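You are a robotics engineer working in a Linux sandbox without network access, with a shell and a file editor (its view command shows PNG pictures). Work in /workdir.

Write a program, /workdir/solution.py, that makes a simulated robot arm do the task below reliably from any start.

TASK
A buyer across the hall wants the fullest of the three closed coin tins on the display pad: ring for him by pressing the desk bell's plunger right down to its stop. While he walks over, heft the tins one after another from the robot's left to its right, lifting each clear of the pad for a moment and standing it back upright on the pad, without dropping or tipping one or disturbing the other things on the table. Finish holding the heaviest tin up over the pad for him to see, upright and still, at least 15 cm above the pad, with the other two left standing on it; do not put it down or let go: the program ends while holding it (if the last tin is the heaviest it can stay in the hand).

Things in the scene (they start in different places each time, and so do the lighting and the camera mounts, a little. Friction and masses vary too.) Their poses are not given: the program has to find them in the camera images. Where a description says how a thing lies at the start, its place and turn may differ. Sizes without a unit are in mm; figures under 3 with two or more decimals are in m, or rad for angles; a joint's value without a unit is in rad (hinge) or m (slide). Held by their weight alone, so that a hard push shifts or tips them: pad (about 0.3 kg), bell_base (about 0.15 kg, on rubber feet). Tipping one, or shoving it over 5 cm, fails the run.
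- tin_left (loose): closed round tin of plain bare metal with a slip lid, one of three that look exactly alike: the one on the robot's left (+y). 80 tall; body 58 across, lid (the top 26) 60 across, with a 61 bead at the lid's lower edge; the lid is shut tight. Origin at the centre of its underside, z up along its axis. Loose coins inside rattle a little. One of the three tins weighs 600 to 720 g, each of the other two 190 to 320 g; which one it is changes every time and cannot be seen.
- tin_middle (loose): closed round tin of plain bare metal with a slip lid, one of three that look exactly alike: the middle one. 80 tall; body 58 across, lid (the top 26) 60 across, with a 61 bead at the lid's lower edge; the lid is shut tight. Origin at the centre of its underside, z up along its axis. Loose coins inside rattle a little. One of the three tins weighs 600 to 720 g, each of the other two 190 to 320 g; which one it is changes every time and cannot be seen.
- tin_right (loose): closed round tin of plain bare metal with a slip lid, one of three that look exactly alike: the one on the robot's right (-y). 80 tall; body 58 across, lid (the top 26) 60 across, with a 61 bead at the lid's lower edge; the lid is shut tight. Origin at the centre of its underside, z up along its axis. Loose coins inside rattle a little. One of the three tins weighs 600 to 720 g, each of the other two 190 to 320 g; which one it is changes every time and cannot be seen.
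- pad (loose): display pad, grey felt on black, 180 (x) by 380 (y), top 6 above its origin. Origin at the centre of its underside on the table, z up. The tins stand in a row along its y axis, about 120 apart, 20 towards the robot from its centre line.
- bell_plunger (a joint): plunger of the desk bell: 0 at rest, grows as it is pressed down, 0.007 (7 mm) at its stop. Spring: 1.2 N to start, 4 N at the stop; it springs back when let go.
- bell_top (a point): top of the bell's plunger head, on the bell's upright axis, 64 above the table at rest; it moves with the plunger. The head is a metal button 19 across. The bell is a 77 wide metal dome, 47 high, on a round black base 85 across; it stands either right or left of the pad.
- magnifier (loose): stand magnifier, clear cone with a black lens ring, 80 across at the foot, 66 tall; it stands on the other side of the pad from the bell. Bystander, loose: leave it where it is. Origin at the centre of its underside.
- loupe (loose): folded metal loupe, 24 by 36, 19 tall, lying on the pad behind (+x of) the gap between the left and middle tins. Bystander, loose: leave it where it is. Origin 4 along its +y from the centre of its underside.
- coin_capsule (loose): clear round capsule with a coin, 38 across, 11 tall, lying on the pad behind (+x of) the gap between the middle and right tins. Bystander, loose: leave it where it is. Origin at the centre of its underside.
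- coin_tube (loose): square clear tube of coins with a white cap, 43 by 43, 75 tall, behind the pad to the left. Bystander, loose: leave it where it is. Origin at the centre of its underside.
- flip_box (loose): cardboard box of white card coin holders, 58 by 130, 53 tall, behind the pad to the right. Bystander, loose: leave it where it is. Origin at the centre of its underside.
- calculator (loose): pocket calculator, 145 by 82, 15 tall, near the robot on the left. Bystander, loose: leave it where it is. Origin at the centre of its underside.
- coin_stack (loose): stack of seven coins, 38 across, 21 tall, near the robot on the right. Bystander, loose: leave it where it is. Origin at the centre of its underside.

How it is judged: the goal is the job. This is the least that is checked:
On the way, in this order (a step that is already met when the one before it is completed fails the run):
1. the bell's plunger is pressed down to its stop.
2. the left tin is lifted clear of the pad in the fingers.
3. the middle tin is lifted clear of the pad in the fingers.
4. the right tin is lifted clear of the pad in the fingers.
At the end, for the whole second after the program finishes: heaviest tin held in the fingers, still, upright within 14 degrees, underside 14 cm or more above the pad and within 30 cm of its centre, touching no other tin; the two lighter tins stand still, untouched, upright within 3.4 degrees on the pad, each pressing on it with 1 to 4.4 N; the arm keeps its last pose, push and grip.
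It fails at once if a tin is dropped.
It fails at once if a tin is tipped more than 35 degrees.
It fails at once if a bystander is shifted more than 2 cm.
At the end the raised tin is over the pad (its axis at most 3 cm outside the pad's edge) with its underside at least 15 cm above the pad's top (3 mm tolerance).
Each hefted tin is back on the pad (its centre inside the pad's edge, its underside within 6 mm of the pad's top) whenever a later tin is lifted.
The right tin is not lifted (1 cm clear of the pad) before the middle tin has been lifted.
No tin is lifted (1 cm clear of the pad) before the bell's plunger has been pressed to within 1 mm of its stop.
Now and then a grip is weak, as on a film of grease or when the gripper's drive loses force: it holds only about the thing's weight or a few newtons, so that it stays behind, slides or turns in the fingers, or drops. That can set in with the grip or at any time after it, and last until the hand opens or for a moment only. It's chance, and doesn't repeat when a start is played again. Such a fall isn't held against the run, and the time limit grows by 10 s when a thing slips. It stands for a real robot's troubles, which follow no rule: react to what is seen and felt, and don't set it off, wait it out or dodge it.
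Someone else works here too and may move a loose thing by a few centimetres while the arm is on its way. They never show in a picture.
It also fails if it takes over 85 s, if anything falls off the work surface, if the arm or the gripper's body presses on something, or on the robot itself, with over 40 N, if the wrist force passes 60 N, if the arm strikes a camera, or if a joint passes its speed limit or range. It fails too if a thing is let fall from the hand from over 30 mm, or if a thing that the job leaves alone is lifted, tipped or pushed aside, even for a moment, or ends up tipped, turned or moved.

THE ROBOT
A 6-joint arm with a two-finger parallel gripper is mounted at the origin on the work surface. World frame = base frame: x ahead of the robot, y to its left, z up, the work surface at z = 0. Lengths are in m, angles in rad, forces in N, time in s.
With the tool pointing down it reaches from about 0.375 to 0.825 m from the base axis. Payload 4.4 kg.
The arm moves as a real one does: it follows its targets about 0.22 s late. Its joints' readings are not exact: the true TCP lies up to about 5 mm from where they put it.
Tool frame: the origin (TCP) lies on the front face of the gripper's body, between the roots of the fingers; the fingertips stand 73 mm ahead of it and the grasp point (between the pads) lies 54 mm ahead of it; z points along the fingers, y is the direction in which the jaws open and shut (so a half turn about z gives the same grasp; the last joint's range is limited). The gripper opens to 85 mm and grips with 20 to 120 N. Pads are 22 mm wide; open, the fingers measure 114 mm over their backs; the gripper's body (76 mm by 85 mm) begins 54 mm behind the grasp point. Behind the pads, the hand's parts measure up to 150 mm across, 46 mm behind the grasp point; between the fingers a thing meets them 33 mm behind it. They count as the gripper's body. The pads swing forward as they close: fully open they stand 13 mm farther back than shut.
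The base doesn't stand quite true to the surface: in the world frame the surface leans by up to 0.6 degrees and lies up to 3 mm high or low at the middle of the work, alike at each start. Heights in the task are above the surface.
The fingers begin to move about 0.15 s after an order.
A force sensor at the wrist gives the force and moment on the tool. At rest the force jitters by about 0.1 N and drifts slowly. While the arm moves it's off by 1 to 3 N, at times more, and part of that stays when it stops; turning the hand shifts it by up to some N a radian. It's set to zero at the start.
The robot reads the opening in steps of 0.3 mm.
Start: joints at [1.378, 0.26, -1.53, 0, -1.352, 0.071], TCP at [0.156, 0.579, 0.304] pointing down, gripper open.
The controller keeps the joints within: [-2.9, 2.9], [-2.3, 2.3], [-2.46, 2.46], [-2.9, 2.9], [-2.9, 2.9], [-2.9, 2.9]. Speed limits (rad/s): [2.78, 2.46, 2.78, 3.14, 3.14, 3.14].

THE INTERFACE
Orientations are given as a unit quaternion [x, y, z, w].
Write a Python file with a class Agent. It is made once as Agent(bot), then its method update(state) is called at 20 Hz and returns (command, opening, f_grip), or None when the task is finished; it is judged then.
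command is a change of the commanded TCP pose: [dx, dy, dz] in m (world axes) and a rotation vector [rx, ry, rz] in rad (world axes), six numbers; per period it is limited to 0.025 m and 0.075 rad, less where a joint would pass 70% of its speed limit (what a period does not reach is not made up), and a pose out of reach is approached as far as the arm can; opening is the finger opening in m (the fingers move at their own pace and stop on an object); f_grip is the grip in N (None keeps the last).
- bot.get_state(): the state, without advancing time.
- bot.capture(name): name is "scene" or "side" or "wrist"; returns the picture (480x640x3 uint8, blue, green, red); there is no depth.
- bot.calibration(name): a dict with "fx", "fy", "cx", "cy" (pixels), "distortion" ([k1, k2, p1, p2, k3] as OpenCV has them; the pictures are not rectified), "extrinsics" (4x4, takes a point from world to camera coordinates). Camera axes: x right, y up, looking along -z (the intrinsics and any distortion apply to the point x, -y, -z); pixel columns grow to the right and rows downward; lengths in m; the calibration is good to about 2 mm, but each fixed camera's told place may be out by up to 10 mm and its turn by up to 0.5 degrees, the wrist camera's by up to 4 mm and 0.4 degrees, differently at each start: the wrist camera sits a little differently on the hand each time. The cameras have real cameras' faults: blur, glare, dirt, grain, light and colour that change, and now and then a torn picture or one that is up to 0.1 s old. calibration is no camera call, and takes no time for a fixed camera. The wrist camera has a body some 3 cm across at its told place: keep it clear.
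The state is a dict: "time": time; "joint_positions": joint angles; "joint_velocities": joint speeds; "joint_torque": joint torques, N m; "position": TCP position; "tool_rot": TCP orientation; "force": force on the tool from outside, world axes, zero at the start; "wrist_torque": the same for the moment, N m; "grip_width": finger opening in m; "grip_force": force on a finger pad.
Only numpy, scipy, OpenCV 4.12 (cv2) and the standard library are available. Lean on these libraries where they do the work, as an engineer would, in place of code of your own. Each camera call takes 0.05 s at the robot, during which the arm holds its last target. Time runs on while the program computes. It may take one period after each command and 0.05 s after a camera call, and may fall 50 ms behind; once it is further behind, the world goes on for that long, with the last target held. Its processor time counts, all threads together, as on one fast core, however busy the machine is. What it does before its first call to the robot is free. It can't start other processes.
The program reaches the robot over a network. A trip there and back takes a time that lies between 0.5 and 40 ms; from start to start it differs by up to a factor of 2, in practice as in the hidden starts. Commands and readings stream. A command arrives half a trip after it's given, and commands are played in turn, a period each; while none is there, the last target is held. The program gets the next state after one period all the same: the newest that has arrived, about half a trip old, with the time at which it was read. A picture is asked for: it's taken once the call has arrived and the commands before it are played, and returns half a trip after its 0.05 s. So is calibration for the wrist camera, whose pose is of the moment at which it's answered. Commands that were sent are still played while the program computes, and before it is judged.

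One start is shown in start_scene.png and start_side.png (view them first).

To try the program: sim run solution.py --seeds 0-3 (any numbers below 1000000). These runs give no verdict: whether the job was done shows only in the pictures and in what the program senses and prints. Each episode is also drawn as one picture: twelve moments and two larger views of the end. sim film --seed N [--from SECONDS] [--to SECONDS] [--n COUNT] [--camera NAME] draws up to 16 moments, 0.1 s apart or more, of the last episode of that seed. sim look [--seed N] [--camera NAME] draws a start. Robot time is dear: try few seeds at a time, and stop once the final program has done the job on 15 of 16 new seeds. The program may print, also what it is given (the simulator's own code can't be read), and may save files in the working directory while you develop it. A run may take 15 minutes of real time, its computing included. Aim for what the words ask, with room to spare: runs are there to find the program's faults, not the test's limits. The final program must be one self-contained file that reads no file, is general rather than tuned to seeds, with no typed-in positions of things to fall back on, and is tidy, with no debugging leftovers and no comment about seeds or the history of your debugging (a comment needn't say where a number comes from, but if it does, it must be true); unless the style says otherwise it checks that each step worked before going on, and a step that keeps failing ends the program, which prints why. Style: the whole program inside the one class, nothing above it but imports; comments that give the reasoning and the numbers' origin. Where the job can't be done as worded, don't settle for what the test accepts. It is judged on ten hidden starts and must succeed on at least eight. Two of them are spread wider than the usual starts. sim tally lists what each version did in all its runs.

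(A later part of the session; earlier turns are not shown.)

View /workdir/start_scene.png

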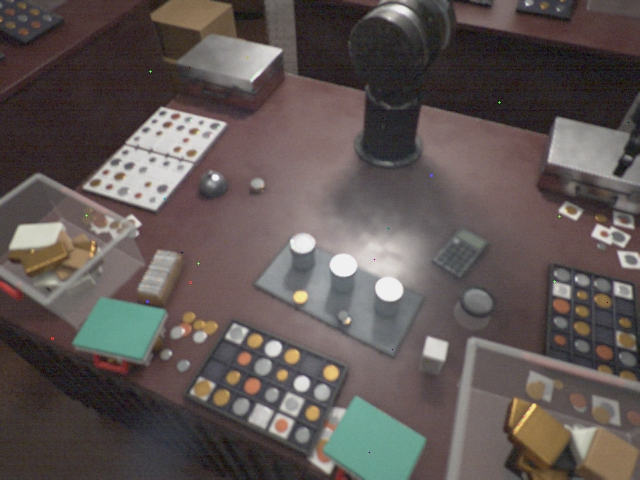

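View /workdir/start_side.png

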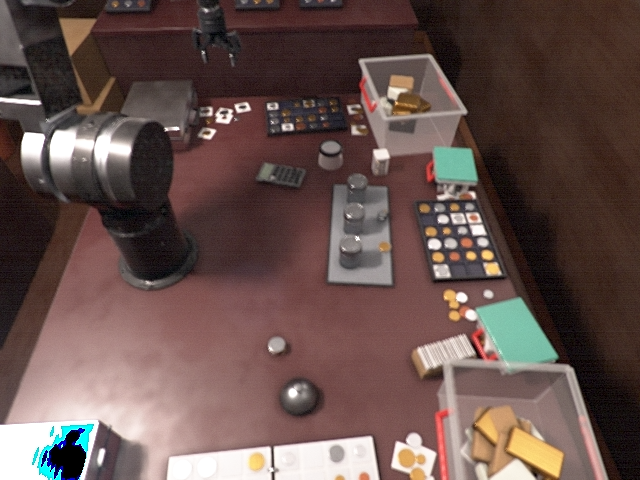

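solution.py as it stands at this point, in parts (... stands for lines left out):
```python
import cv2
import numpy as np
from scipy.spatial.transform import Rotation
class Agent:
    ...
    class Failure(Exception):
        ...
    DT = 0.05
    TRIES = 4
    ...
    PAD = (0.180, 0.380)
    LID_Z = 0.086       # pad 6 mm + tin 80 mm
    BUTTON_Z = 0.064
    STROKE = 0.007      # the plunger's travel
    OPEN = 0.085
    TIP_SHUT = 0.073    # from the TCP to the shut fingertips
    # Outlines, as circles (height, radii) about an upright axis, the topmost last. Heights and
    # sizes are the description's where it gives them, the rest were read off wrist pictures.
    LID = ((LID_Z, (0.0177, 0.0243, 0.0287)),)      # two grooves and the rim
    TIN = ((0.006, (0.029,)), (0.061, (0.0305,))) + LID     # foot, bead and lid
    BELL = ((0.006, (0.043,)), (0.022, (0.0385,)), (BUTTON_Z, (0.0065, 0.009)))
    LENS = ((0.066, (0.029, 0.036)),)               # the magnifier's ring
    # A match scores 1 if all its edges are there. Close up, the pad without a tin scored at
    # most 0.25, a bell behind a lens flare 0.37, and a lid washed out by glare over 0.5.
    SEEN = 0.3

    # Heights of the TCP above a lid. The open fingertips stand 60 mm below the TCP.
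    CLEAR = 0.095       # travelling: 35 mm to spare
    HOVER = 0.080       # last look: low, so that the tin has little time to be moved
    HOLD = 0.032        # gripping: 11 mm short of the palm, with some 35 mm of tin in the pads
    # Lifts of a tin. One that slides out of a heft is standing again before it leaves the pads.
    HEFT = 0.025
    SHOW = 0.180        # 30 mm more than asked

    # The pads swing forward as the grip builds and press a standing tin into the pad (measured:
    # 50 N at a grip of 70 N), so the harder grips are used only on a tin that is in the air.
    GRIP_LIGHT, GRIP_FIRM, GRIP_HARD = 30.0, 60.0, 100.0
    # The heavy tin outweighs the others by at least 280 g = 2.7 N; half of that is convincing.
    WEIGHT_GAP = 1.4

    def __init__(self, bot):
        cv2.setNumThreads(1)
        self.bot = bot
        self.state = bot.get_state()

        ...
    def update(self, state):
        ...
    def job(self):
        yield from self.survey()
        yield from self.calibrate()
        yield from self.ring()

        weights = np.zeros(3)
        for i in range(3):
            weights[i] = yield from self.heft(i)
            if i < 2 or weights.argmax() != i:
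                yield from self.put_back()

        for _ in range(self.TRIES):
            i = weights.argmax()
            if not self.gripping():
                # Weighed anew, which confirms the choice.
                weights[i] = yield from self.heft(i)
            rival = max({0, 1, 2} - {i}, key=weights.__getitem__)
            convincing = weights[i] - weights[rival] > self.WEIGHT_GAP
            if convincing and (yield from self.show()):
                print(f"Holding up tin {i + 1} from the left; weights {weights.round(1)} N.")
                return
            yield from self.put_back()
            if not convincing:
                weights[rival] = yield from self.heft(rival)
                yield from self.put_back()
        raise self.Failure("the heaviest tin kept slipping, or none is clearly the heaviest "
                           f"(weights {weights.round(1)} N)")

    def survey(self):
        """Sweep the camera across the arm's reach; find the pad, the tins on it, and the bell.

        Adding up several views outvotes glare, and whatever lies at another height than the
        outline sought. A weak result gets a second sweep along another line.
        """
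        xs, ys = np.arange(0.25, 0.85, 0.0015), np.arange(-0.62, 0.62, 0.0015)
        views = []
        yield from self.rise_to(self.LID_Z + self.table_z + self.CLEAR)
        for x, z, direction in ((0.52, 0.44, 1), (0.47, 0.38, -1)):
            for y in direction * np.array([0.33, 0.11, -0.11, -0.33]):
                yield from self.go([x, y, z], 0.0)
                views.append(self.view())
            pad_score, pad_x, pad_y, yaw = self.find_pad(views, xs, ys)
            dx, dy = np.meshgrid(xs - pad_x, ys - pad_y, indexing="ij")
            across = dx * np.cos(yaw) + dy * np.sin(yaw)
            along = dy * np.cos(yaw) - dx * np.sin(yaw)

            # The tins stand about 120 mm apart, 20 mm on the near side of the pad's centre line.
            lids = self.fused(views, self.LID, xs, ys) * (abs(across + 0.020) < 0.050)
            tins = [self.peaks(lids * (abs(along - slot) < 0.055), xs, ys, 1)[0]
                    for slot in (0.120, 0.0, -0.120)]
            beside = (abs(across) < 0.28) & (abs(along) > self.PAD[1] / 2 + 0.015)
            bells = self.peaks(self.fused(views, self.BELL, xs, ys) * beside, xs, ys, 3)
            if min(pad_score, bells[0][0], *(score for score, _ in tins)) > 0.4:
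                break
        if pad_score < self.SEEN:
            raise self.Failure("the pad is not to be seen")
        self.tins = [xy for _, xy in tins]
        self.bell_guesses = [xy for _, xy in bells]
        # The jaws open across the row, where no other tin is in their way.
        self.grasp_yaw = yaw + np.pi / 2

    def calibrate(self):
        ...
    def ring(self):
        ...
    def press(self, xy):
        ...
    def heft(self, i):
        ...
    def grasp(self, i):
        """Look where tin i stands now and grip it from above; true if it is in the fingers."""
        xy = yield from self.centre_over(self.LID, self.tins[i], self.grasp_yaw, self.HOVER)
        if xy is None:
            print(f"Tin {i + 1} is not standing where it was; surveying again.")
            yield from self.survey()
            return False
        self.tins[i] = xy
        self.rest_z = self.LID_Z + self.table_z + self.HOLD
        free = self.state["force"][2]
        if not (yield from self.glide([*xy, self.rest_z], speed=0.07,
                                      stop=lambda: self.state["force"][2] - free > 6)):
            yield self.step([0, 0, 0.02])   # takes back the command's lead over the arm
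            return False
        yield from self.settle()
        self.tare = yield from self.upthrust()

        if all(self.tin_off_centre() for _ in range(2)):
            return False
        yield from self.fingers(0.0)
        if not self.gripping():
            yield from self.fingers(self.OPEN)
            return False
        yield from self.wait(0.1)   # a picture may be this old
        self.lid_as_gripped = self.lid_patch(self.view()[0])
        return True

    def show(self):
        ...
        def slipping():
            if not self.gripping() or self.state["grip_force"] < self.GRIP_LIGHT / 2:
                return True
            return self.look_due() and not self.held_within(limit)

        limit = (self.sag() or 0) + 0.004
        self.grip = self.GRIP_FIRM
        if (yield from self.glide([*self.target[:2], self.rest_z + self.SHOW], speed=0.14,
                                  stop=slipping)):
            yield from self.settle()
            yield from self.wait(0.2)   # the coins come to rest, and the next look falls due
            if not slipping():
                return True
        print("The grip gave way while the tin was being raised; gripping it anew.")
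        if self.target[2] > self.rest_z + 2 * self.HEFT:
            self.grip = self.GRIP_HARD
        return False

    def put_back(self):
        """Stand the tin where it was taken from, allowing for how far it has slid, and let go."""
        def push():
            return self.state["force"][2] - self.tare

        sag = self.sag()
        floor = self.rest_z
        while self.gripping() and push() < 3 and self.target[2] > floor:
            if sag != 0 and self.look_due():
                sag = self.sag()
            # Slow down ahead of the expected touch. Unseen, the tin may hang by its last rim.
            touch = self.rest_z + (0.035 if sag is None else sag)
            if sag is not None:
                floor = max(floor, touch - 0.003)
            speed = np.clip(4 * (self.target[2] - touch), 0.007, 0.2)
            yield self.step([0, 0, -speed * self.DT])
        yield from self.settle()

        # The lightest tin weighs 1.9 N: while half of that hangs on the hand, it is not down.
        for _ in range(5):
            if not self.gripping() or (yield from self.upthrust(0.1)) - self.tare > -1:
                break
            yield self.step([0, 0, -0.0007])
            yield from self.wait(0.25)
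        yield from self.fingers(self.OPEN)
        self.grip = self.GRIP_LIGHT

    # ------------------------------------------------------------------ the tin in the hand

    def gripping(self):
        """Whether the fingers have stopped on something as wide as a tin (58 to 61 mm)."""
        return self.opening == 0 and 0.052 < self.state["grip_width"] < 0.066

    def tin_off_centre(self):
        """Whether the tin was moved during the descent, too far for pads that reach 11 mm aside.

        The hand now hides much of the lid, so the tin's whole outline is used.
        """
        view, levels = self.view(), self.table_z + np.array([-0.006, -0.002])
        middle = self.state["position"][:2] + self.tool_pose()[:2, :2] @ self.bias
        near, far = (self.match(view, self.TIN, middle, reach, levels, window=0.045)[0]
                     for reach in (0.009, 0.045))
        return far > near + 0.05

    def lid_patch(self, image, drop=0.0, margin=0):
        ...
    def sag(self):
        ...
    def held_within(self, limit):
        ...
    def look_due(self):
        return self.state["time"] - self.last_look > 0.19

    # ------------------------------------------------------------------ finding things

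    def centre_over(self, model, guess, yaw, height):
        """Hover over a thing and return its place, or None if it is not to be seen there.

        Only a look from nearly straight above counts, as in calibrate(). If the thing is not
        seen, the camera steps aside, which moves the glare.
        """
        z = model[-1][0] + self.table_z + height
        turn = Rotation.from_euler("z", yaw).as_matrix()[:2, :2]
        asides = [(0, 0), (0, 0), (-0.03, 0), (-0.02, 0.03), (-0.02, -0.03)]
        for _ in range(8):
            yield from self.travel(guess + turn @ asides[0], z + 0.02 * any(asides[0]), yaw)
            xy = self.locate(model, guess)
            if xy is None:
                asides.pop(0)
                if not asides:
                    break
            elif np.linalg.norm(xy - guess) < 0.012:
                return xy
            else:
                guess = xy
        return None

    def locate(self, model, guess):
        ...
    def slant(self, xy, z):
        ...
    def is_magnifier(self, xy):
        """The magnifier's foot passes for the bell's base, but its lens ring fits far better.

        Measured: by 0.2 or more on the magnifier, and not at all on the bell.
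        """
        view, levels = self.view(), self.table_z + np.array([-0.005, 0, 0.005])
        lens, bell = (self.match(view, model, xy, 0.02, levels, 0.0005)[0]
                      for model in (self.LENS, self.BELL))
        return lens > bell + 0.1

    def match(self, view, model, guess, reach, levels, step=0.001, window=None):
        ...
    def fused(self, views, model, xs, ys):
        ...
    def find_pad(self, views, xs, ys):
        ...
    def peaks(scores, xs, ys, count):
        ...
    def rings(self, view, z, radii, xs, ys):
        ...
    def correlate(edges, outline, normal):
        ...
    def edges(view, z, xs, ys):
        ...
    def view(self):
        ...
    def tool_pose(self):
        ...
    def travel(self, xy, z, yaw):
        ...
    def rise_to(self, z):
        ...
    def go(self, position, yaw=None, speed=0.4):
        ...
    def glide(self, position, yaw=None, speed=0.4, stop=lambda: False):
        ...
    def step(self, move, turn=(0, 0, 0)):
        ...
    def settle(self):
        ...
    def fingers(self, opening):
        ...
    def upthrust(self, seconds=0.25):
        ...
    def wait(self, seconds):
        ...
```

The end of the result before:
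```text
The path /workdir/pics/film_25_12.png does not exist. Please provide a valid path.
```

```bash
cd /workdir; python3 - <<'E'
exec(open('ed.py').read())
rep("""        for _ in range(5):
            if not self.gripping()""","""        for _ in range(10):
            if not self.gripping()""")
save()
E
cat > inj.txt <<'E'

_Dev=Agent
class Agent(_Dev):
    _n=0;_first=True
    def calibrate(s):
        yield from super().calibrate()
        s.tins[0]=s.tins[0]+[.025,-.025]; s.tins[2]=s.tins[2]+[-.01,.035]
        b=s.bell_guesses; far=[g for g in b if g[1]*b[0][1]<0]
        s.bell_guesses=far[:1]+[b[0]+[.02,.025]]
    def is_magnifier(s,xy):
        r=super().is_magnifier(xy); print('magnifier?',xy,r,s._ev[-2:]); return r
    def update(s,st):
        r=super().update(st)
        if r is not None and s.grip==s.GRIP_FIRM and st['position'][2]>s.rest_z+.11 and s._first: s._first=False; s._n=4; print('%.1f test: letting go'%st['time'])
        if r is not None and s._n>0: s._n-=1; return r[0],.064,r[2]
        return r
E
cat solution.py wrap.txt inj.txt > test_faults.py; sim run test_faults.py --seeds 11,13
```

```text
seed 11: stopped at 85.00 s: out of time (85.0 s, 2.6 s of it while the program computed)
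  peaks (forces smoothed over 0.04 s; joint_speed as a share of its limit): {'wrist_N': 28.93, 'joint_speed': 0.53}
  printed:
    17.3 locate bell [ 0.502 -0.329] [ 0.4849 -0.312 ]
    magnifier? [ 0.4883 -0.3163] True ['18.69 match lens reach 0.02 score 0.72 [ 0.5033 -0.3223] d [15. -6.] lvl -0.0016', '18.69 match bell reach 0.02 score 0.43 [ 0.4878 -0.3183] d [-0.5 -2. ] lvl -0.0116']
    22.9 locate bell [0.441 0.335] [0.426  0.3175]
    magnifier? [0.4264 0.3183] False ['24.32 match lens reach 0.02 score 0.47 [0.4394 0.3113] d [13. -7.] lvl -0.0016', '24.32 match bell reach 0.02 score 0.56 [0.4219 0.3163] d [-4.5 -2. ] lvl -0.0116']
    press True peak 19.3 stop err -1.7
    34.3 locate lid [0.5705 0.1005] [0.5497 0.13  ]
    51.9 locate lid [ 0.498  -0.0885] [ 0.5112 -0.1202]
    59.5 test: letting go
    The grip gave way while the tin was being raised; gripping it anew.
    59.7 sag 0.027
    59.9 sag None
    63.0 locate lid [ 0.5121 -0.1203] None
    63.5 locate lid [ 0.5121 -0.1203] None
    64.9 locate lid [ 0.5121 -0.1203] None
    66.2 locate lid [ 0.5121 -0.1203] None
    67.7 locate lid [ 0.5121 -0.1203] None
    Tin 3 is not standing where it was; surveying again.
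seed 13: stopped at 95.01 s: out of time (95.01 s, 3.12 s of it while the program computed)
  peaks (forces smoothed over 0.04 s; joint_speed as a share of its limit): {'wrist_N': 30.95, 'joint_speed': 0.58}
  printed:
    17.0 locate bell [0.4945 0.307 ] [0.4796 0.3549]
    magnifier? [0.4811 0.3491] True ['18.11 match lens reach 0.02 score 0.81 [0.4941 0.3436] d [13.  -5.5] lvl 0.0020', '18.11 match bell reach 0.02 score 0.48 [0.4761 0.3466] d [-5.  -2.5] lvl -0.0080']
    22.6 locate bell [ 0.381  -0.3925] [ 0.3605 -0.4115]
    magnifier? [ 0.3613 -0.4112] False ['23.65 match lens reach 0.02 score 0.55 [ 0.3753 -0.4187] d [14.  -7.5] lvl -0.0080', '23.65 match bell reach 0.02 score 0.60 [ 0.3603 -0.4142] d [-1. -3.] lvl -0.0030']
    press True peak 17.3 stop err 1.1
    33.5 locate lid [0.5885 0.069 ] [0.5646 0.0991]
    46.8 sag 0.003
    51.8 locate lid [ 0.531 -0.12 ] [ 0.5411 -0.1486]
    58.7 test: letting go
    The grip gave way while the tin was being raised; gripping it anew.
    59.0 sag None
    62.3 locate lid [ 0.5413 -0.149 ] None
    62.8 locate lid [ 0.5413 -0.149 ] None
    64.2 locate lid [ 0.5413 -0.149 ] None
    65.5 locate lid [ 0.5413 -0.149 ] None
    66.8 locate lid [ 0.5413 -0.149 ] None
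    Tin 3 is not standing where it was; surveying again.
    86.6 locate lid [ 0.52  -0.131] None
    87.1 locate lid [ 0.52  -0.131] None
    88.5 locate lid [ 0.52  -0.131] None
    89.8 locate lid [ 0.52  -0.131] None
    91.1 locate lid [ 0.52  -0.131] None
    Tin 3 is not standing where it was; surveying again.
seed 11 drawn, picture: /workdir/pics/film_31_11.png
seed 13 drawn, picture: /workdir/pics/film_31_13.png
2 run
```

```bash
cd /workdir; sim film --seed 11 --from 59.4 --to 61 --n 16 --camera side; sim film --seed 13 --from 58.6 --to 60.2 --n 16 --camera wrist
```

View /workdir/pics/film_31_11.png

View /workdir/pics/film_31_13.png

```text
picture: /workdir/pics/part_0_11.png
picture: /workdir/pics/part_1_13.png
```

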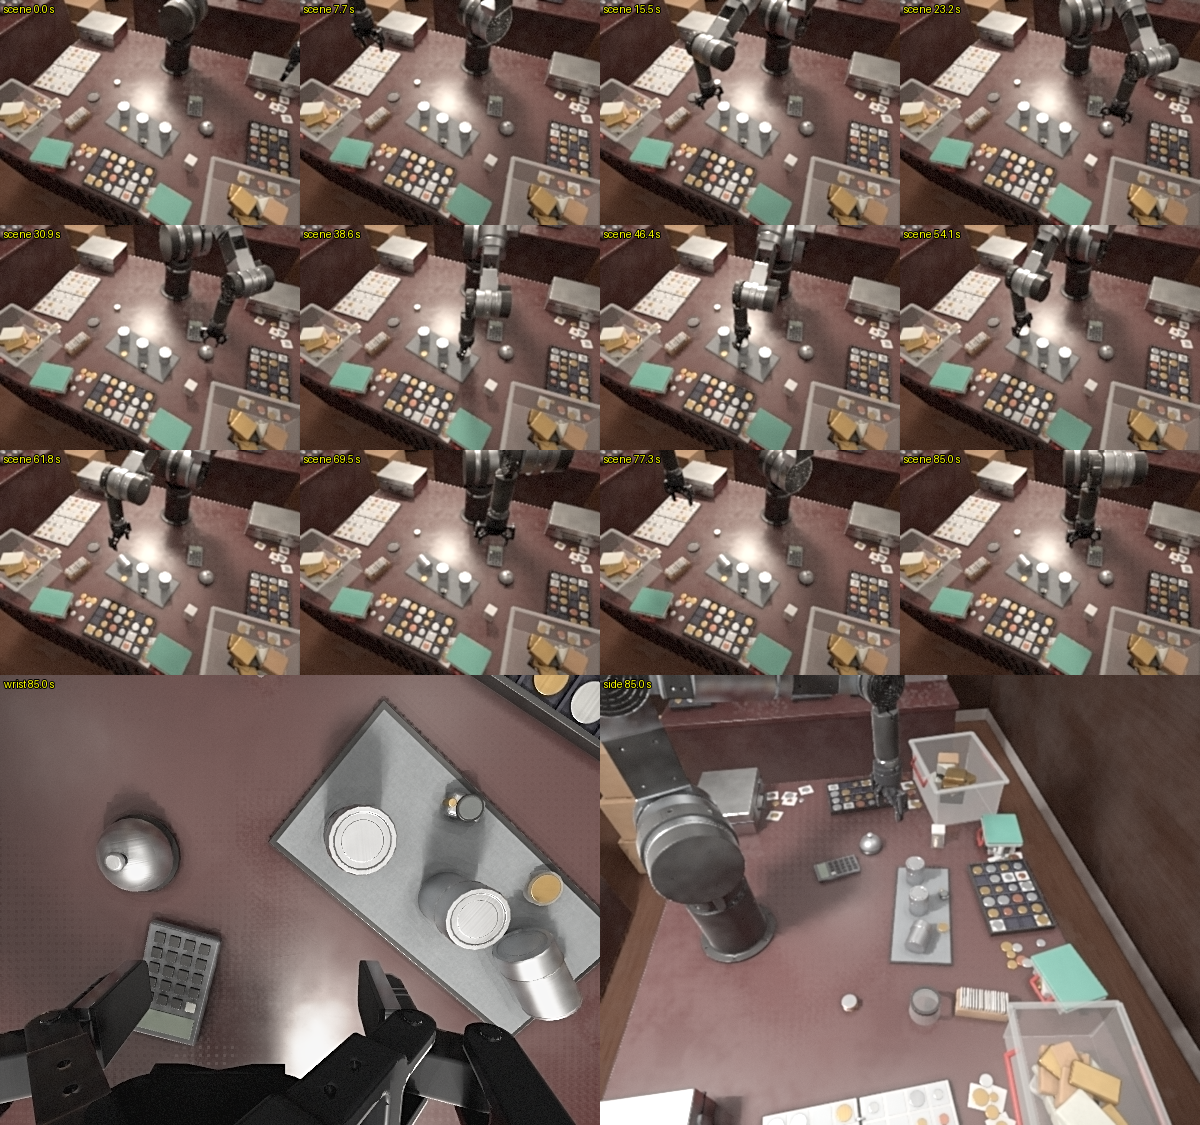

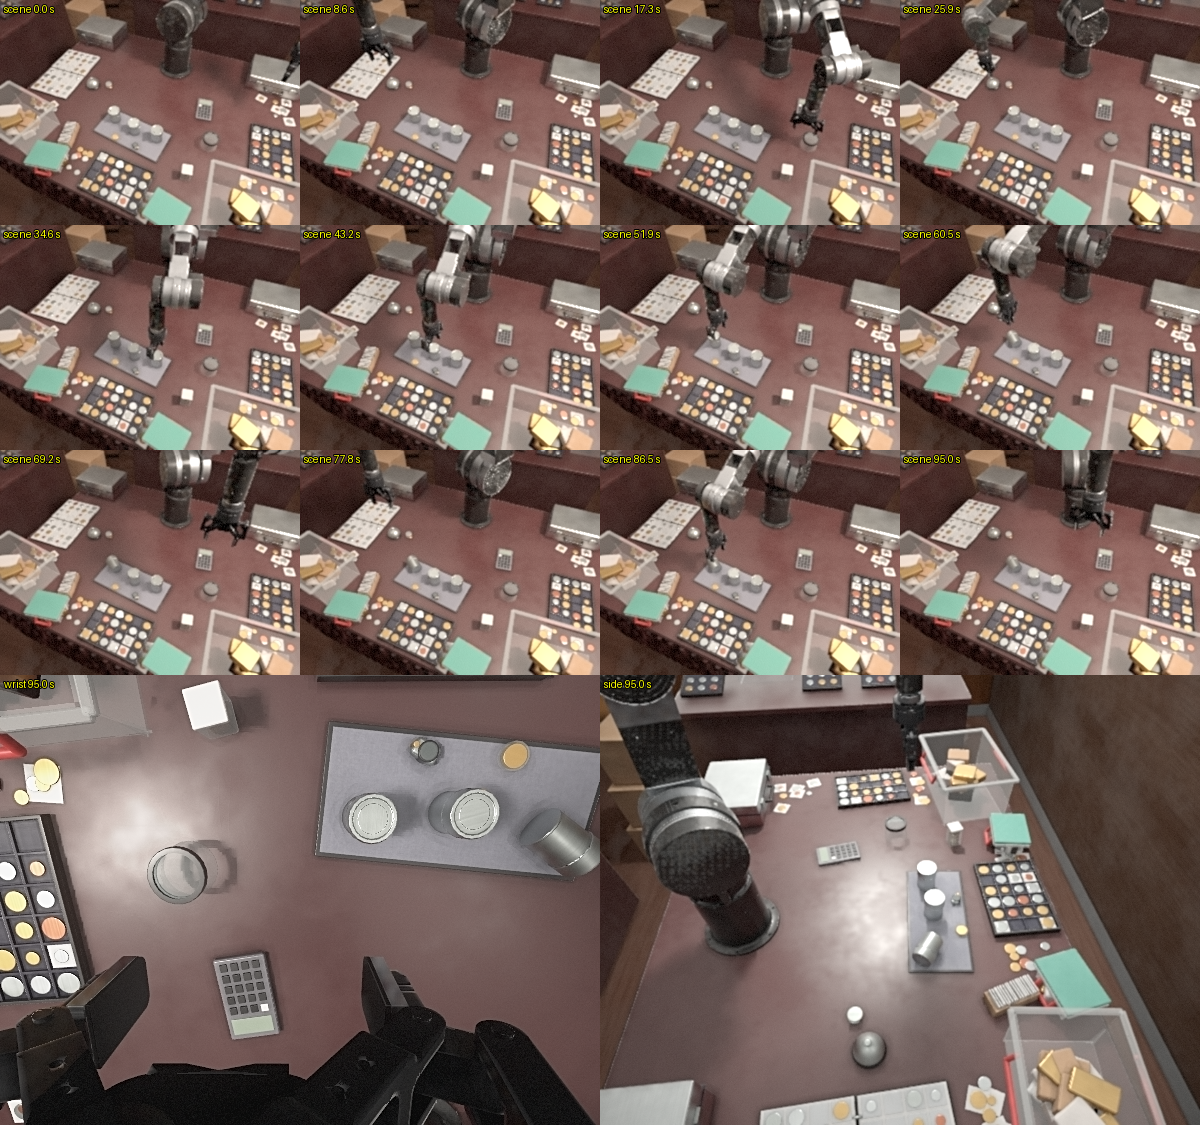

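View /workdir/pics/part_0_11.png

View /workdir/pics/part_1_13.png

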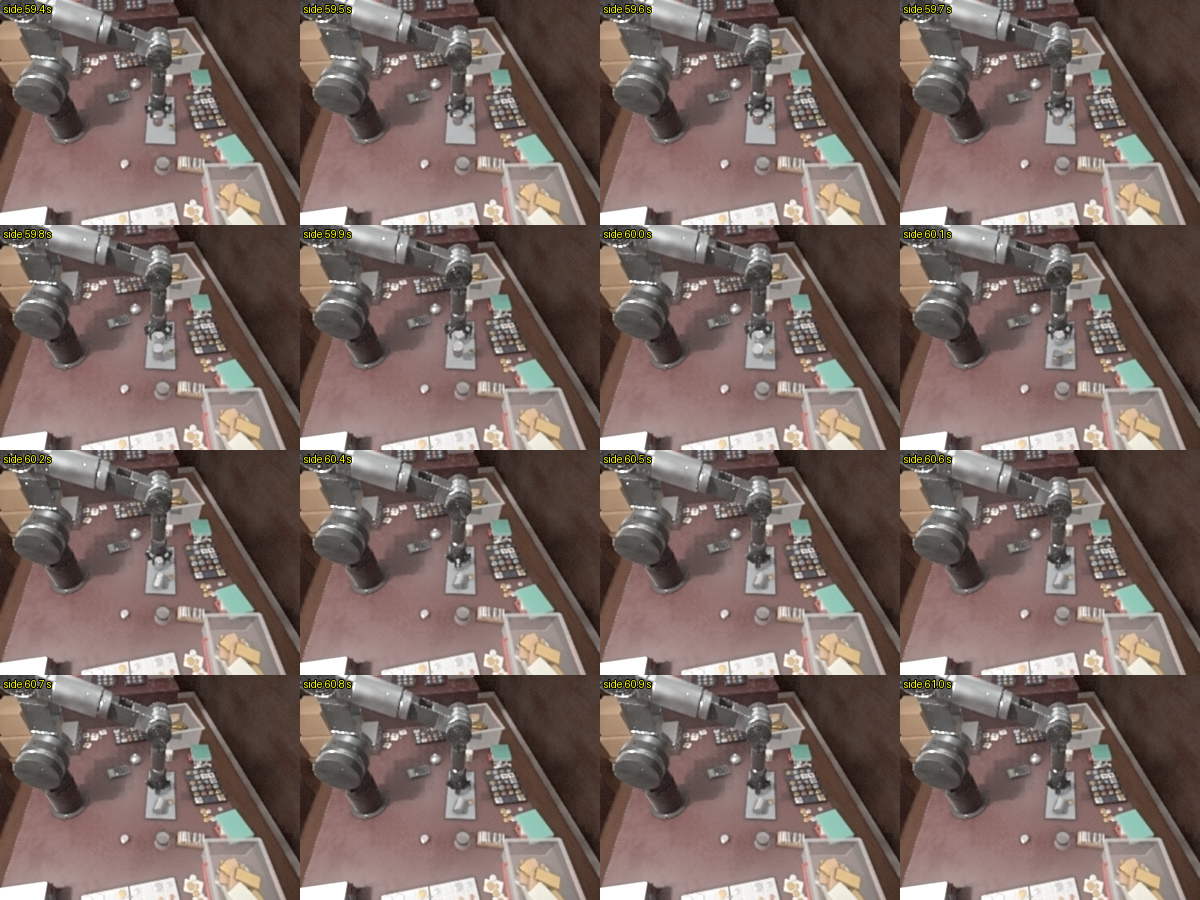

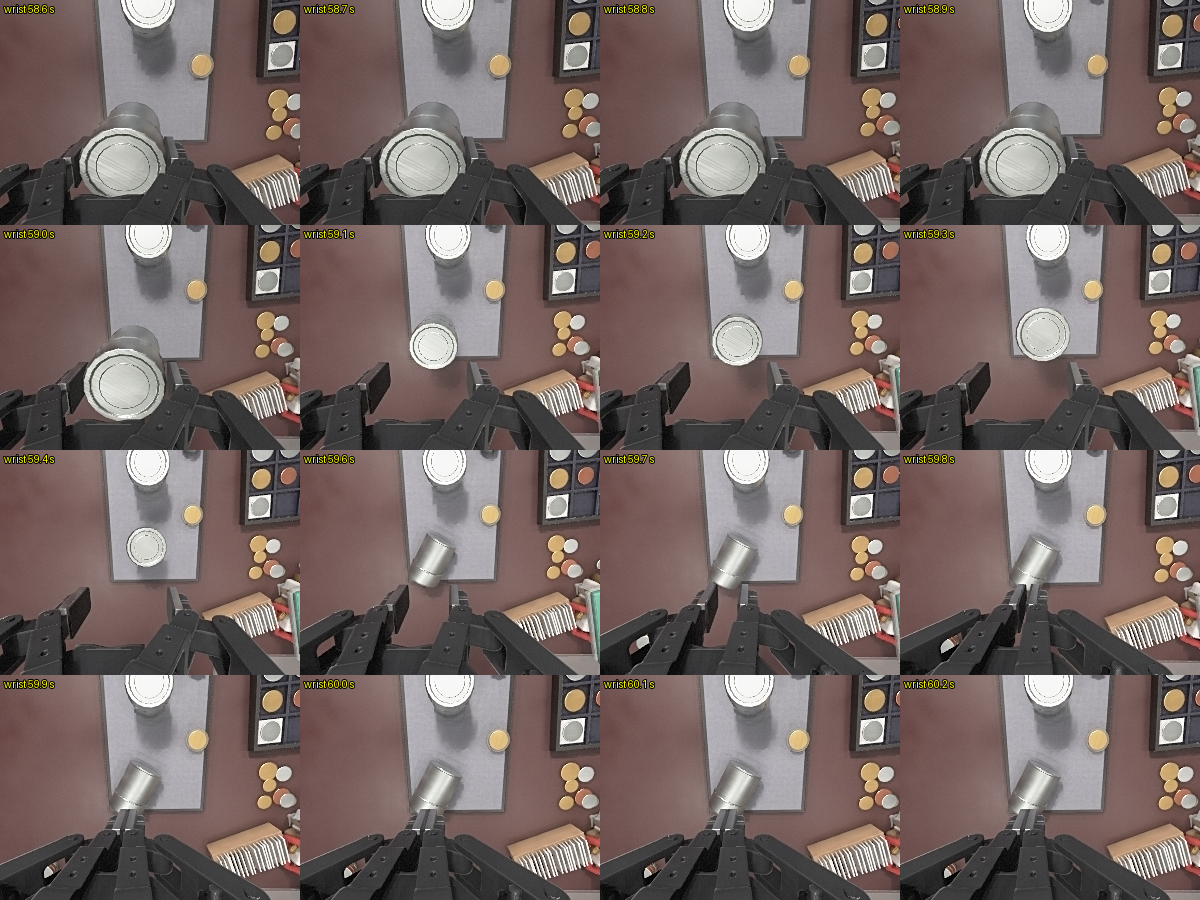

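```bash
cd /workdir; python3 - <<'E'
exec(open('ed.py').read())
rep('''            yield from self.survey()
            return False
''','''            yield from self.survey(sweeps=1)
            xy = yield from self.centre_over(self.LID, self.tins[i], self.grasp_yaw, self.HOVER)
        if xy is None:
            raise self.Failure(f"tin {i + 1} from the left is not to be seen upright on the pad")
''')
rep("def survey(self):","def survey(self, sweeps=2):")
rep("((0.52, 0.44, 1), (0.47, 0.38, -1)):","((0.52, 0.44, 1), (0.47, 0.38, -1))[:sweeps]:")
rep("""    # 50 N at a grip of 70 N), so the harder grips are used only on a tin that is in the air.
    GRIP_LIGHT, GRIP_FIRM, GRIP_HARD = 30.0, 60.0, 100.0
""","""    # 50 N at a grip of 70 N), so the harder grips are used only on a tin that is in the air.
    # The light one holds the heaviest tin (7.1 N) down to a friction coefficient of 0.15.
    GRIP_LIGHT, GRIP_FIRM, GRIP_HARD = 24.0, 60.0, 100.0
""")
rep('''            if not self.gripping() or self.state["grip_force"] < self.GRIP_LIGHT / 2:''','''            if not self.gripping() or self.grip_weak():''')
rep('''            yield from self.wait(0.2)   # the coins come to rest, and the next look falls due
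''','')
fn('put_back','''
    def put_back(self):
        """Stand the tin where it was taken from, allowing for how far it has slid, and let go."""
        sag, floor = self.sag(), self.rest_z
        while self.gripping() and self.state["force"][2] - self.tare < 3 and self.target[2] > floor:
            if self.look_due():
                sag = self.sag()
            # Slow down ahead of the expected touch. A tin that is not seen, or is weakly held,
            # may have slid by as much as the pads' whole hold on it.
            unsure = sag is None or self.grip_weak()
            touch = self.rest_z + (0.035 if unsure else sag)
            if sag is not None:
                floor = max(floor, self.rest_z + sag - 0.003)
            speed = np.clip(4 * (self.target[2] - touch), 0.007, 0.2)
            yield self.step([0, 0, -speed * self.DT])
        yield from self.settle()

        # The lightest tin weighs 1.9 N: while half of that hangs on the hand, it is not down.
        for _ in range(10):
            if not self.gripping() or (yield from self.upthrust(0.1)) - self.tare > -1:
                break
            yield self.step([0, 0, -0.0007])
            yield from self.wait(0.25)
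        yield from self.fingers(self.OPEN)
        self.grip = self.GRIP_LIGHT
''')
rep('''    def tin_off_centre(self):''','''    def grip_weak(self):
        """Whether the pads press with far less than the lightest grip that is ever ordered."""
        return self.state["grip_force"] < 0.6 * self.GRIP_LIGHT

    def tin_off_centre(self):''')
rep("np.array([-0.006, -0.002])","np.array([-0.005, 0, 0.005])")
rep('''        Only a look from nearly straight above counts, as in calibrate(). If the thing is not
        seen, the camera steps aside, which moves the glare.
''','''        A thing found well off its expected place is followed and looked at again. If it is not
        seen in two tries, the camera steps aside, which moves the glare.
''')
rep("""scored at
    # most 0.25, a bell behind a lens flare 0.37, and a lid washed out by glare over 0.5.""","""scored up
    # to about 0.25, a bell behind a lens flare 0.37, and a lid washed out by glare over 0.5.""")
save()
E
awk 'length>100' solution.py; sed -n 1,330p solution.py; sim run solution.py --seeds 100-107
```

```text
import cv2
import numpy as np
from scipy.spatial.transform import Rotation


class Agent:
    """Ring the bell, heft the three tins from left to right, and hold up the heaviest.

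    Everything is found with the wrist camera. Bare metal has no steady colour or brightness,
    so things are recognised by outline alone: a picture is warped to the level plane in which
    an outline of known size lies, and the directions of its edges are compared with that
    outline's. The job is a generator that yields one motion command per period.
    """

    class Failure(Exception):
        """A step kept failing; the message says which and why."""

    DT = 0.05
    TRIES = 4

    # Sizes in m, from the task's description.
    PAD = (0.180, 0.380)
    LID_Z = 0.086       # pad 6 mm + tin 80 mm
    BUTTON_Z = 0.064
    STROKE = 0.007      # the plunger's travel
    OPEN = 0.085
    TIP_SHUT = 0.073    # from the TCP to the shut fingertips

    # Outlines, as circles (height, radii) about an upright axis, the topmost last. Heights and
    # sizes are the description's where it gives them, the rest were read off wrist pictures.
    LID = ((LID_Z, (0.0177, 0.0243, 0.0287)),)      # two grooves and the rim
    TIN = ((0.006, (0.029,)), (0.061, (0.0305,))) + LID     # foot, bead and lid
    BELL = ((0.006, (0.043,)), (0.022, (0.0385,)), (BUTTON_Z, (0.0065, 0.009)))
    LENS = ((0.066, (0.029, 0.036)),)               # the magnifier's ring
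    # A match scores 1 if all its edges are there. Close up, the pad without a tin scored up
    # to about 0.25, a bell behind a lens flare 0.37, and a lid washed out by glare over 0.5.
    SEEN = 0.3

    # Heights of the TCP above a lid. The open fingertips stand 60 mm below the TCP.
    CLEAR = 0.095       # travelling: 35 mm to spare
    HOVER = 0.080       # last look: low, so that the tin has little time to be moved
    HOLD = 0.032        # gripping: 11 mm short of the palm, with some 35 mm of tin in the pads
    # Lifts of a tin. One that slides out of a heft is standing again before it leaves the pads.
    HEFT = 0.025
    SHOW = 0.180        # 30 mm more than asked

    # The pads swing forward as the grip builds and press a standing tin into the pad (measured:
    # 50 N at a grip of 70 N), so the harder grips are used only on a tin that is in the air.
    # The light one holds the heaviest tin (7.1 N) down to a friction coefficient of 0.15.
    GRIP_LIGHT, GRIP_FIRM, GRIP_HARD = 24.0, 60.0, 100.0
    # The heavy tin outweighs the others by at least 280 g = 2.7 N; half of that is convincing.
    WEIGHT_GAP = 1.4

    def __init__(self, bot):
        cv2.setNumThreads(1)
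        self.bot = bot
        self.state = bot.get_state()

        # The arm is at rest, so the camera's told pose gives its mount on the hand. Flipping
        # y and z turns the camera's axes into OpenCV's.
        cal = bot.calibration("wrist")
        k = np.array([[cal["fx"], 0, cal["cx"]], [0, cal["fy"], cal["cy"]], [0, 0, 1]])
        self.undistort = cv2.initUndistortRectifyMap(
            k, np.array(cal["distortion"]), None, k, (640, 480), cv2.CV_16SC2)
        self.pixel_from_tool = (k @ np.diag([1, -1, -1]) @ np.array(cal["extrinsics"])[:3]
                                @ self.tool_pose())
        self.camera_on_tool = -np.linalg.solve(self.pixel_from_tool[:, :3],
                                               self.pixel_from_tool[:, 3])

        # What is commanded.
        self.target = np.array(self.state["position"])
        self.target_rot = Rotation.from_quat(self.state["tool_rot"])
        self.opening, self.grip = self.OPEN, self.GRIP_LIGHT

        # What survey() and calibrate() find.
        self.tins = self.bell_guesses = self.grasp_yaw = None
        self.table_z = 0.0          # the surface's height, as the arm and its camera see it
        self.bias = np.zeros(2)     # seen minus true place of a thing, along the tool's x and y

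        # What grasp() notes about the tin in the hand.
        self.rest_z = self.tare = self.lid_as_gripped = None
        self.last_look = 0.0

        self.script = self.job()

    def update(self, state):
        self.state = state
        try:
            return next(self.script), self.opening, self.grip
        except StopIteration:
            return None
        except self.Failure as why:
            print(f"Stopped at {state['time']:.1f} s: {why}.")
            return None

    # ------------------------------------------------------------------ the job

    def job(self):
        yield from self.survey()
        yield from self.calibrate()
        yield from self.ring()

        weights = np.zeros(3)
        for i in range(3):
            weights[i] = yield from self.heft(i)
            if i < 2 or weights.argmax() != i:
                yield from self.put_back()

        for _ in range(self.TRIES):
            i = weights.argmax()
            if not self.gripping():
                # Weighed anew, which confirms the choice.
                weights[i] = yield from self.heft(i)
            rival = max({0, 1, 2} - {i}, key=weights.__getitem__)
            convincing = weights[i] - weights[rival] > self.WEIGHT_GAP
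            if convincing and (yield from self.show()):
                print(f"Holding up tin {i + 1} from the left; weights {weights.round(1)} N.")
                return
            yield from self.put_back()
            if not convincing:
                weights[rival] = yield from self.heft(rival)
                yield from self.put_back()
        raise self.Failure("the heaviest tin kept slipping, or none is clearly the heaviest "
                           f"(weights {weights.round(1)} N)")

    def survey(self, sweeps=2):
        """Sweep the camera across the arm's reach; find the pad, the tins on it, and the bell.

        Adding up several views outvotes glare, and whatever lies at another height than the
        outline sought. A weak result gets a second sweep along another line.
        """
        xs, ys = np.arange(0.25, 0.85, 0.0015), np.arange(-0.62, 0.62, 0.0015)
        views = []
        yield from self.rise_to(self.LID_Z + self.table_z + self.CLEAR)
        for x, z, direction in ((0.52, 0.44, 1), (0.47, 0.38, -1))[:sweeps]:
            for y in direction * np.array([0.33, 0.11, -0.11, -0.33]):
                yield from self.go([x, y, z], 0.0)
                views.append(self.view())
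            pad_score, pad_x, pad_y, yaw = self.find_pad(views, xs, ys)
            dx, dy = np.meshgrid(xs - pad_x, ys - pad_y, indexing="ij")
            across = dx * np.cos(yaw) + dy * np.sin(yaw)
            along = dy * np.cos(yaw) - dx * np.sin(yaw)

            # The tins stand about 120 mm apart, 20 mm on the near side of the pad's centre line.
            lids = self.fused(views, self.LID, xs, ys) * (abs(across + 0.020) < 0.050)
            tins = [self.peaks(lids * (abs(along - slot) < 0.055), xs, ys, 1)[0]
                    for slot in (0.120, 0.0, -0.120)]
            beside = (abs(across) < 0.28) & (abs(along) > self.PAD[1] / 2 + 0.015)
            bells = self.peaks(self.fused(views, self.BELL, xs, ys) * beside, xs, ys, 3)
            if min(pad_score, bells[0][0], *(score for score, _ in tins)) > 0.4:
                break
        if pad_score < self.SEEN:
            raise self.Failure("the pad is not to be seen")
        self.tins = [xy for _, xy in tins]
        self.bell_guesses = [xy for _, xy in bells]
        # The jaws open across the row, where no other tin is in their way.
        self.grasp_yaw = yaw + np.pi / 2

    def calibrate(self):
        """Measure the surface's height and the error of the camera's mount, on a lid.

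        A lid is seen at its true place, plus the mount's error, which turns with the hand,
        plus the error of its height times the slant of the line of sight. Two looks a quarter
        turn apart and a third from the side tell the three apart.
        """
        for i in (1, 0, 2, 1):
            seen, terms = [], []
            for yaw, aside in ((0.0, None), (np.pi / 2, None), (np.pi / 2, [0.04, -0.08])):
                if aside is None:
                    xy = yield from self.centre_over(self.LID, self.tins[i], yaw, self.CLEAR)
                else:
                    yield from self.travel(self.tins[i] + aside, self.LID_Z + self.CLEAR, yaw)
                    xy = self.locate(self.LID, self.tins[i])
                if xy is None:
                    break
                self.tins[i] = xy
                seen.append(xy)
                terms.append(np.c_[np.eye(2), self.tool_pose()[:2, :2], self.slant(xy, self.LID_Z)])
            else:
                seen, terms = np.concatenate(seen), np.vstack(terms)
                fit = np.linalg.lstsq(terms, seen, rcond=None)[0]
                # The told errors add up to about 8 mm sideways and 14 mm in height. Well
                # beyond that, or if the looks disagree, the tin was moved meanwhile.
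                if (np.linalg.norm(fit[2:4]) < 0.011 and abs(fit[4]) < 0.018
                        and np.linalg.norm(terms @ fit - seen) < 0.003):
                    self.tins[i], self.bias, self.table_z = fit[:2], fit[2:4], fit[4]
                    return
        raise self.Failure("no lid could be seen well enough to calibrate the wrist camera")

    def ring(self):
        """Look closely at the likeliest places of the bell, and press the one that is it."""
        for xy in self.bell_guesses:
            for _ in range(self.TRIES):
                # At yaw 0 the hand's narrow side faces the tall bins at the back of the table.
                xy = yield from self.centre_over(self.BELL, xy, 0.0, self.CLEAR)
                if xy is None or self.is_magnifier(xy):
                    break
                if (yield from self.press(xy)):
                    return
                print("The plunger was not felt going down to its stop; looking again.")
        raise self.Failure("the bell could not be found and pressed to its stop")

    def press(self, xy):
        """Press the plunger with the shut fingertips; true if spring and stop were both felt."""
        top = self.BUTTON_Z + self.table_z + self.TIP_SHUT
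        self.opening = 0.0
        yield from self.go([*xy, top + 0.012])
        yield from self.fingers(0.0)
        tare = yield from self.upthrust()

        # The spring gives 4 N at most, so 9 N is the stop. The arm runs on into it for about
        # 0.3 s (measured: 39 N at 8 mm/s), hence the crawl from the first touch on, and
        # well below the expected stop, where fingertips that have missed would meet the dome.
        felt, push, stop = [], 0.0, top - self.STROKE
        while push < 9 and self.target[2] > stop - 0.016:
            crawl = push > 0.9 or self.target[2] < stop - 0.005
            yield self.step([0, 0, -self.DT * (0.003 if crawl else 0.009)])
            push = self.state["force"][2] - tare
            felt.append((self.state["position"][2], push))
        yield from self.wait(0.15)
        yield from self.glide([*xy, top + 0.022])
        yield from self.wait(0.2)
        yield from self.fingers(self.OPEN)

        z, force = np.array(felt).T
        spring = force[(z > z[-1] + 0.001) & (z < z[-1] + 0.005)]
        return push >= 9 and spring.size > 0 and 1 < np.median(spring) < 6

    def heft(self, i):
        """Lift tin i clear of the pad and return its weight in N; it stays in the hand."""
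        for _ in range(self.TRIES):
            if not (yield from self.grasp(i)):
                continue
            yield from self.go([*self.target[:2], self.rest_z + self.HEFT], speed=0.06)
            weight = self.tare - (yield from self.upthrust(0.4))
            # A tin that stayed behind would weigh only its drag on the pads, hence the look.
            # One that has slid 8 mm at most still hangs well clear of the pad.
            if self.held_within(0.008):
                return weight
            print(f"Tin {i + 1} slipped while being hefted; gripping it anew.")
            yield from self.put_back()
        raise self.Failure(f"tin {i + 1} from the left could not be gripped and lifted")

    def grasp(self, i):
        """Look where tin i stands now and grip it from above; true if it is in the fingers."""
        xy = yield from self.centre_over(self.LID, self.tins[i], self.grasp_yaw, self.HOVER)
        if xy is None:
            print(f"Tin {i + 1} is not standing where it was; surveying again.")
            yield from self.survey(sweeps=1)
            xy = yield from self.centre_over(self.LID, self.tins[i], self.grasp_yaw, self.HOVER)
        if xy is None:
            raise self.Failure(f"tin {i + 1} from the left is not to be seen upright on the pad")
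        self.tins[i] = xy
        self.rest_z = self.LID_Z + self.table_z + self.HOLD
        free = self.state["force"][2]
        if not (yield from self.glide([*xy, self.rest_z], speed=0.07,
                                      stop=lambda: self.state["force"][2] - free > 6)):
            yield self.step([0, 0, 0.02])   # takes back the command's lead over the arm
            return False
        yield from self.settle()
        self.tare = yield from self.upthrust()

        if all(self.tin_off_centre() for _ in range(2)):
            return False
        yield from self.fingers(0.0)
        if not self.gripping():
            yield from self.fingers(self.OPEN)
            return False
        yield from self.wait(0.1)   # a picture may be this old
        self.lid_as_gripped = self.lid_patch(self.view()[0])
        return True

    def show(self):
        """Raise the tin straight up from its place; true if it arrives firmly held."""
        def slipping():
            if not self.gripping() or self.grip_weak():
                return True
            return self.look_due() and not self.held_within(limit)

        limit = (self.sag() or 0) + 0.004
        self.grip = self.GRIP_FIRM
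        if (yield from self.glide([*self.target[:2], self.rest_z + self.SHOW], speed=0.14,
                                  stop=slipping)):
            yield from self.settle()
            if not slipping():
                return True
        print("The grip gave way while the tin was being raised; gripping it anew.")
        if self.target[2] > self.rest_z + 2 * self.HEFT:
            self.grip = self.GRIP_HARD
        return False

    def put_back(self):
        """Stand the tin where it was taken from, allowing for how far it has slid, and let go."""
        sag, floor = self.sag(), self.rest_z
        while self.gripping() and self.state["force"][2] - self.tare < 3 and self.target[2] > floor:
            if self.look_due():
                sag = self.sag()
            # Slow down ahead of the expected touch. A tin that is not seen, or is weakly held,
            # may have slid by as much as the pads' whole hold on it.
            unsure = sag is None or self.grip_weak()
            touch = self.rest_z + (0.035 if unsure else sag)
            if sag is not None:
                floor = max(floor, self.rest_z + sag - 0.003)
            speed = np.clip(4 * (self.target[2] - touch), 0.007, 0.2)
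            yield self.step([0, 0, -speed * self.DT])
        yield from self.settle()

        # The lightest tin weighs 1.9 N: while half of that hangs on the hand, it is not down.
        for _ in range(10):
            if not self.gripping() or (yield from self.upthrust(0.1)) - self.tare > -1:
                break
            yield self.step([0, 0, -0.0007])
            yield from self.wait(0.25)
        yield from self.fingers(self.OPEN)
        self.grip = self.GRIP_LIGHT

    # ------------------------------------------------------------------ the tin in the hand

    def gripping(self):
        """Whether the fingers have stopped on something as wide as a tin (58 to 61 mm)."""
        return self.opening == 0 and 0.052 < self.state["grip_width"] < 0.066

    def grip_weak(self):
        """Whether the pads press with far less than the lightest grip that is ever ordered."""
        return self.state["grip_force"] < 0.6 * self.GRIP_LIGHT

    def tin_off_centre(self):
        """Whether the tin was moved during the descent, too far for pads that reach 11 mm aside.

        The hand now hides much of the lid, so the tin's whole outline is used.
seed 100: ran (65.38 s, 0.78 s of it while the program computed)
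  peaks (forces smoothed over 0.04 s; joint_speed as a share of its limit): {'wrist_N': 23.95, 'joint_speed': 0.59}
  printed:
    Holding up tin 1 from the left; weights [6.4 2.  3.2] N.
seed 101: ran (55.16 s, 0.68 s of it while the program computed)
  peaks (forces smoothed over 0.04 s; joint_speed as a share of its limit): {'wrist_N': 25.05, 'joint_speed': 0.6}
  printed:
    Holding up tin 3 from the left; weights [2.2 2.8 6.2] N.
seed 102: ran (53.88 s, 1.15 s of it while the program computed)
  peaks (forces smoothed over 0.04 s; joint_speed as a share of its limit): {'wrist_N': 26.48, 'joint_speed': 0.4}
  printed:
    Holding up tin 3 from the left; weights [2.1 2.9 6.2] N.
seed 103: ran (64.9 s, 0.72 s of it while the program computed)
  peaks (forces smoothed over 0.04 s; joint_speed as a share of its limit): {'wrist_N': 27.87, 'joint_speed': 0.58}
  printed:
    Holding up tin 2 from the left; weights [2.2 6.6 2.8] N.
seed 104: ran (54.08 s, 1.25 s of it while the program computed)
  peaks (forces smoothed over 0.04 s; joint_speed as a share of its limit): {'wrist_N': 26.6, 'joint_speed': 0.4}
  printed:
    Holding up tin 3 from the left; weights [2.9 2.1 6.4] N.
seed 105: ran (56.51 s, 0.73 s of it while the program computed)
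  peaks (forces smoothed over 0.04 s; joint_speed as a share of its limit): {'wrist_N': 27.7, 'joint_speed': 0.58}
  printed:
    Holding up tin 3 from the left; weights [2.9 2.5 6.5] N.
seed 106: ran (53.15 s, 0.75 s of it while the program computed)
  peaks (forces smoothed over 0.04 s; joint_speed as a share of its limit): {'wrist_N': 29.3, 'joint_speed': 0.39}
  printed:
    Holding up tin 3 from the left; weights [3.1 2.1 6.2] N.
seed 107: ran (62.53 s, 1.16 s of it while the program computed)
  peaks (forces smoothed over 0.04 s; joint_speed as a share of its limit): {'wrist_N': 28.9, 'joint_speed': 0.4}
  printed:
    Holding up tin 1 from the left; weights [6.  2.5 2.9] N.
seed 100 drawn, picture: /workdir/pics/film_39_100.png
seed 101 drawn, picture: /workdir/pics/film_39_101.png
seed 102 drawn, picture: /workdir/pics/film_39_102.png
seed 103 drawn, picture: /workdir/pics/film_39_103.png
seed 104 drawn, picture: /workdir/pics/film_39_104.png
seed 105 drawn, picture: /workdir/pics/film_39_105.png
seed 106 drawn, picture: /workdir/pics/film_39_106.png
seed 107 drawn, picture: /workdir/pics/film_39_107.png
8 run
```

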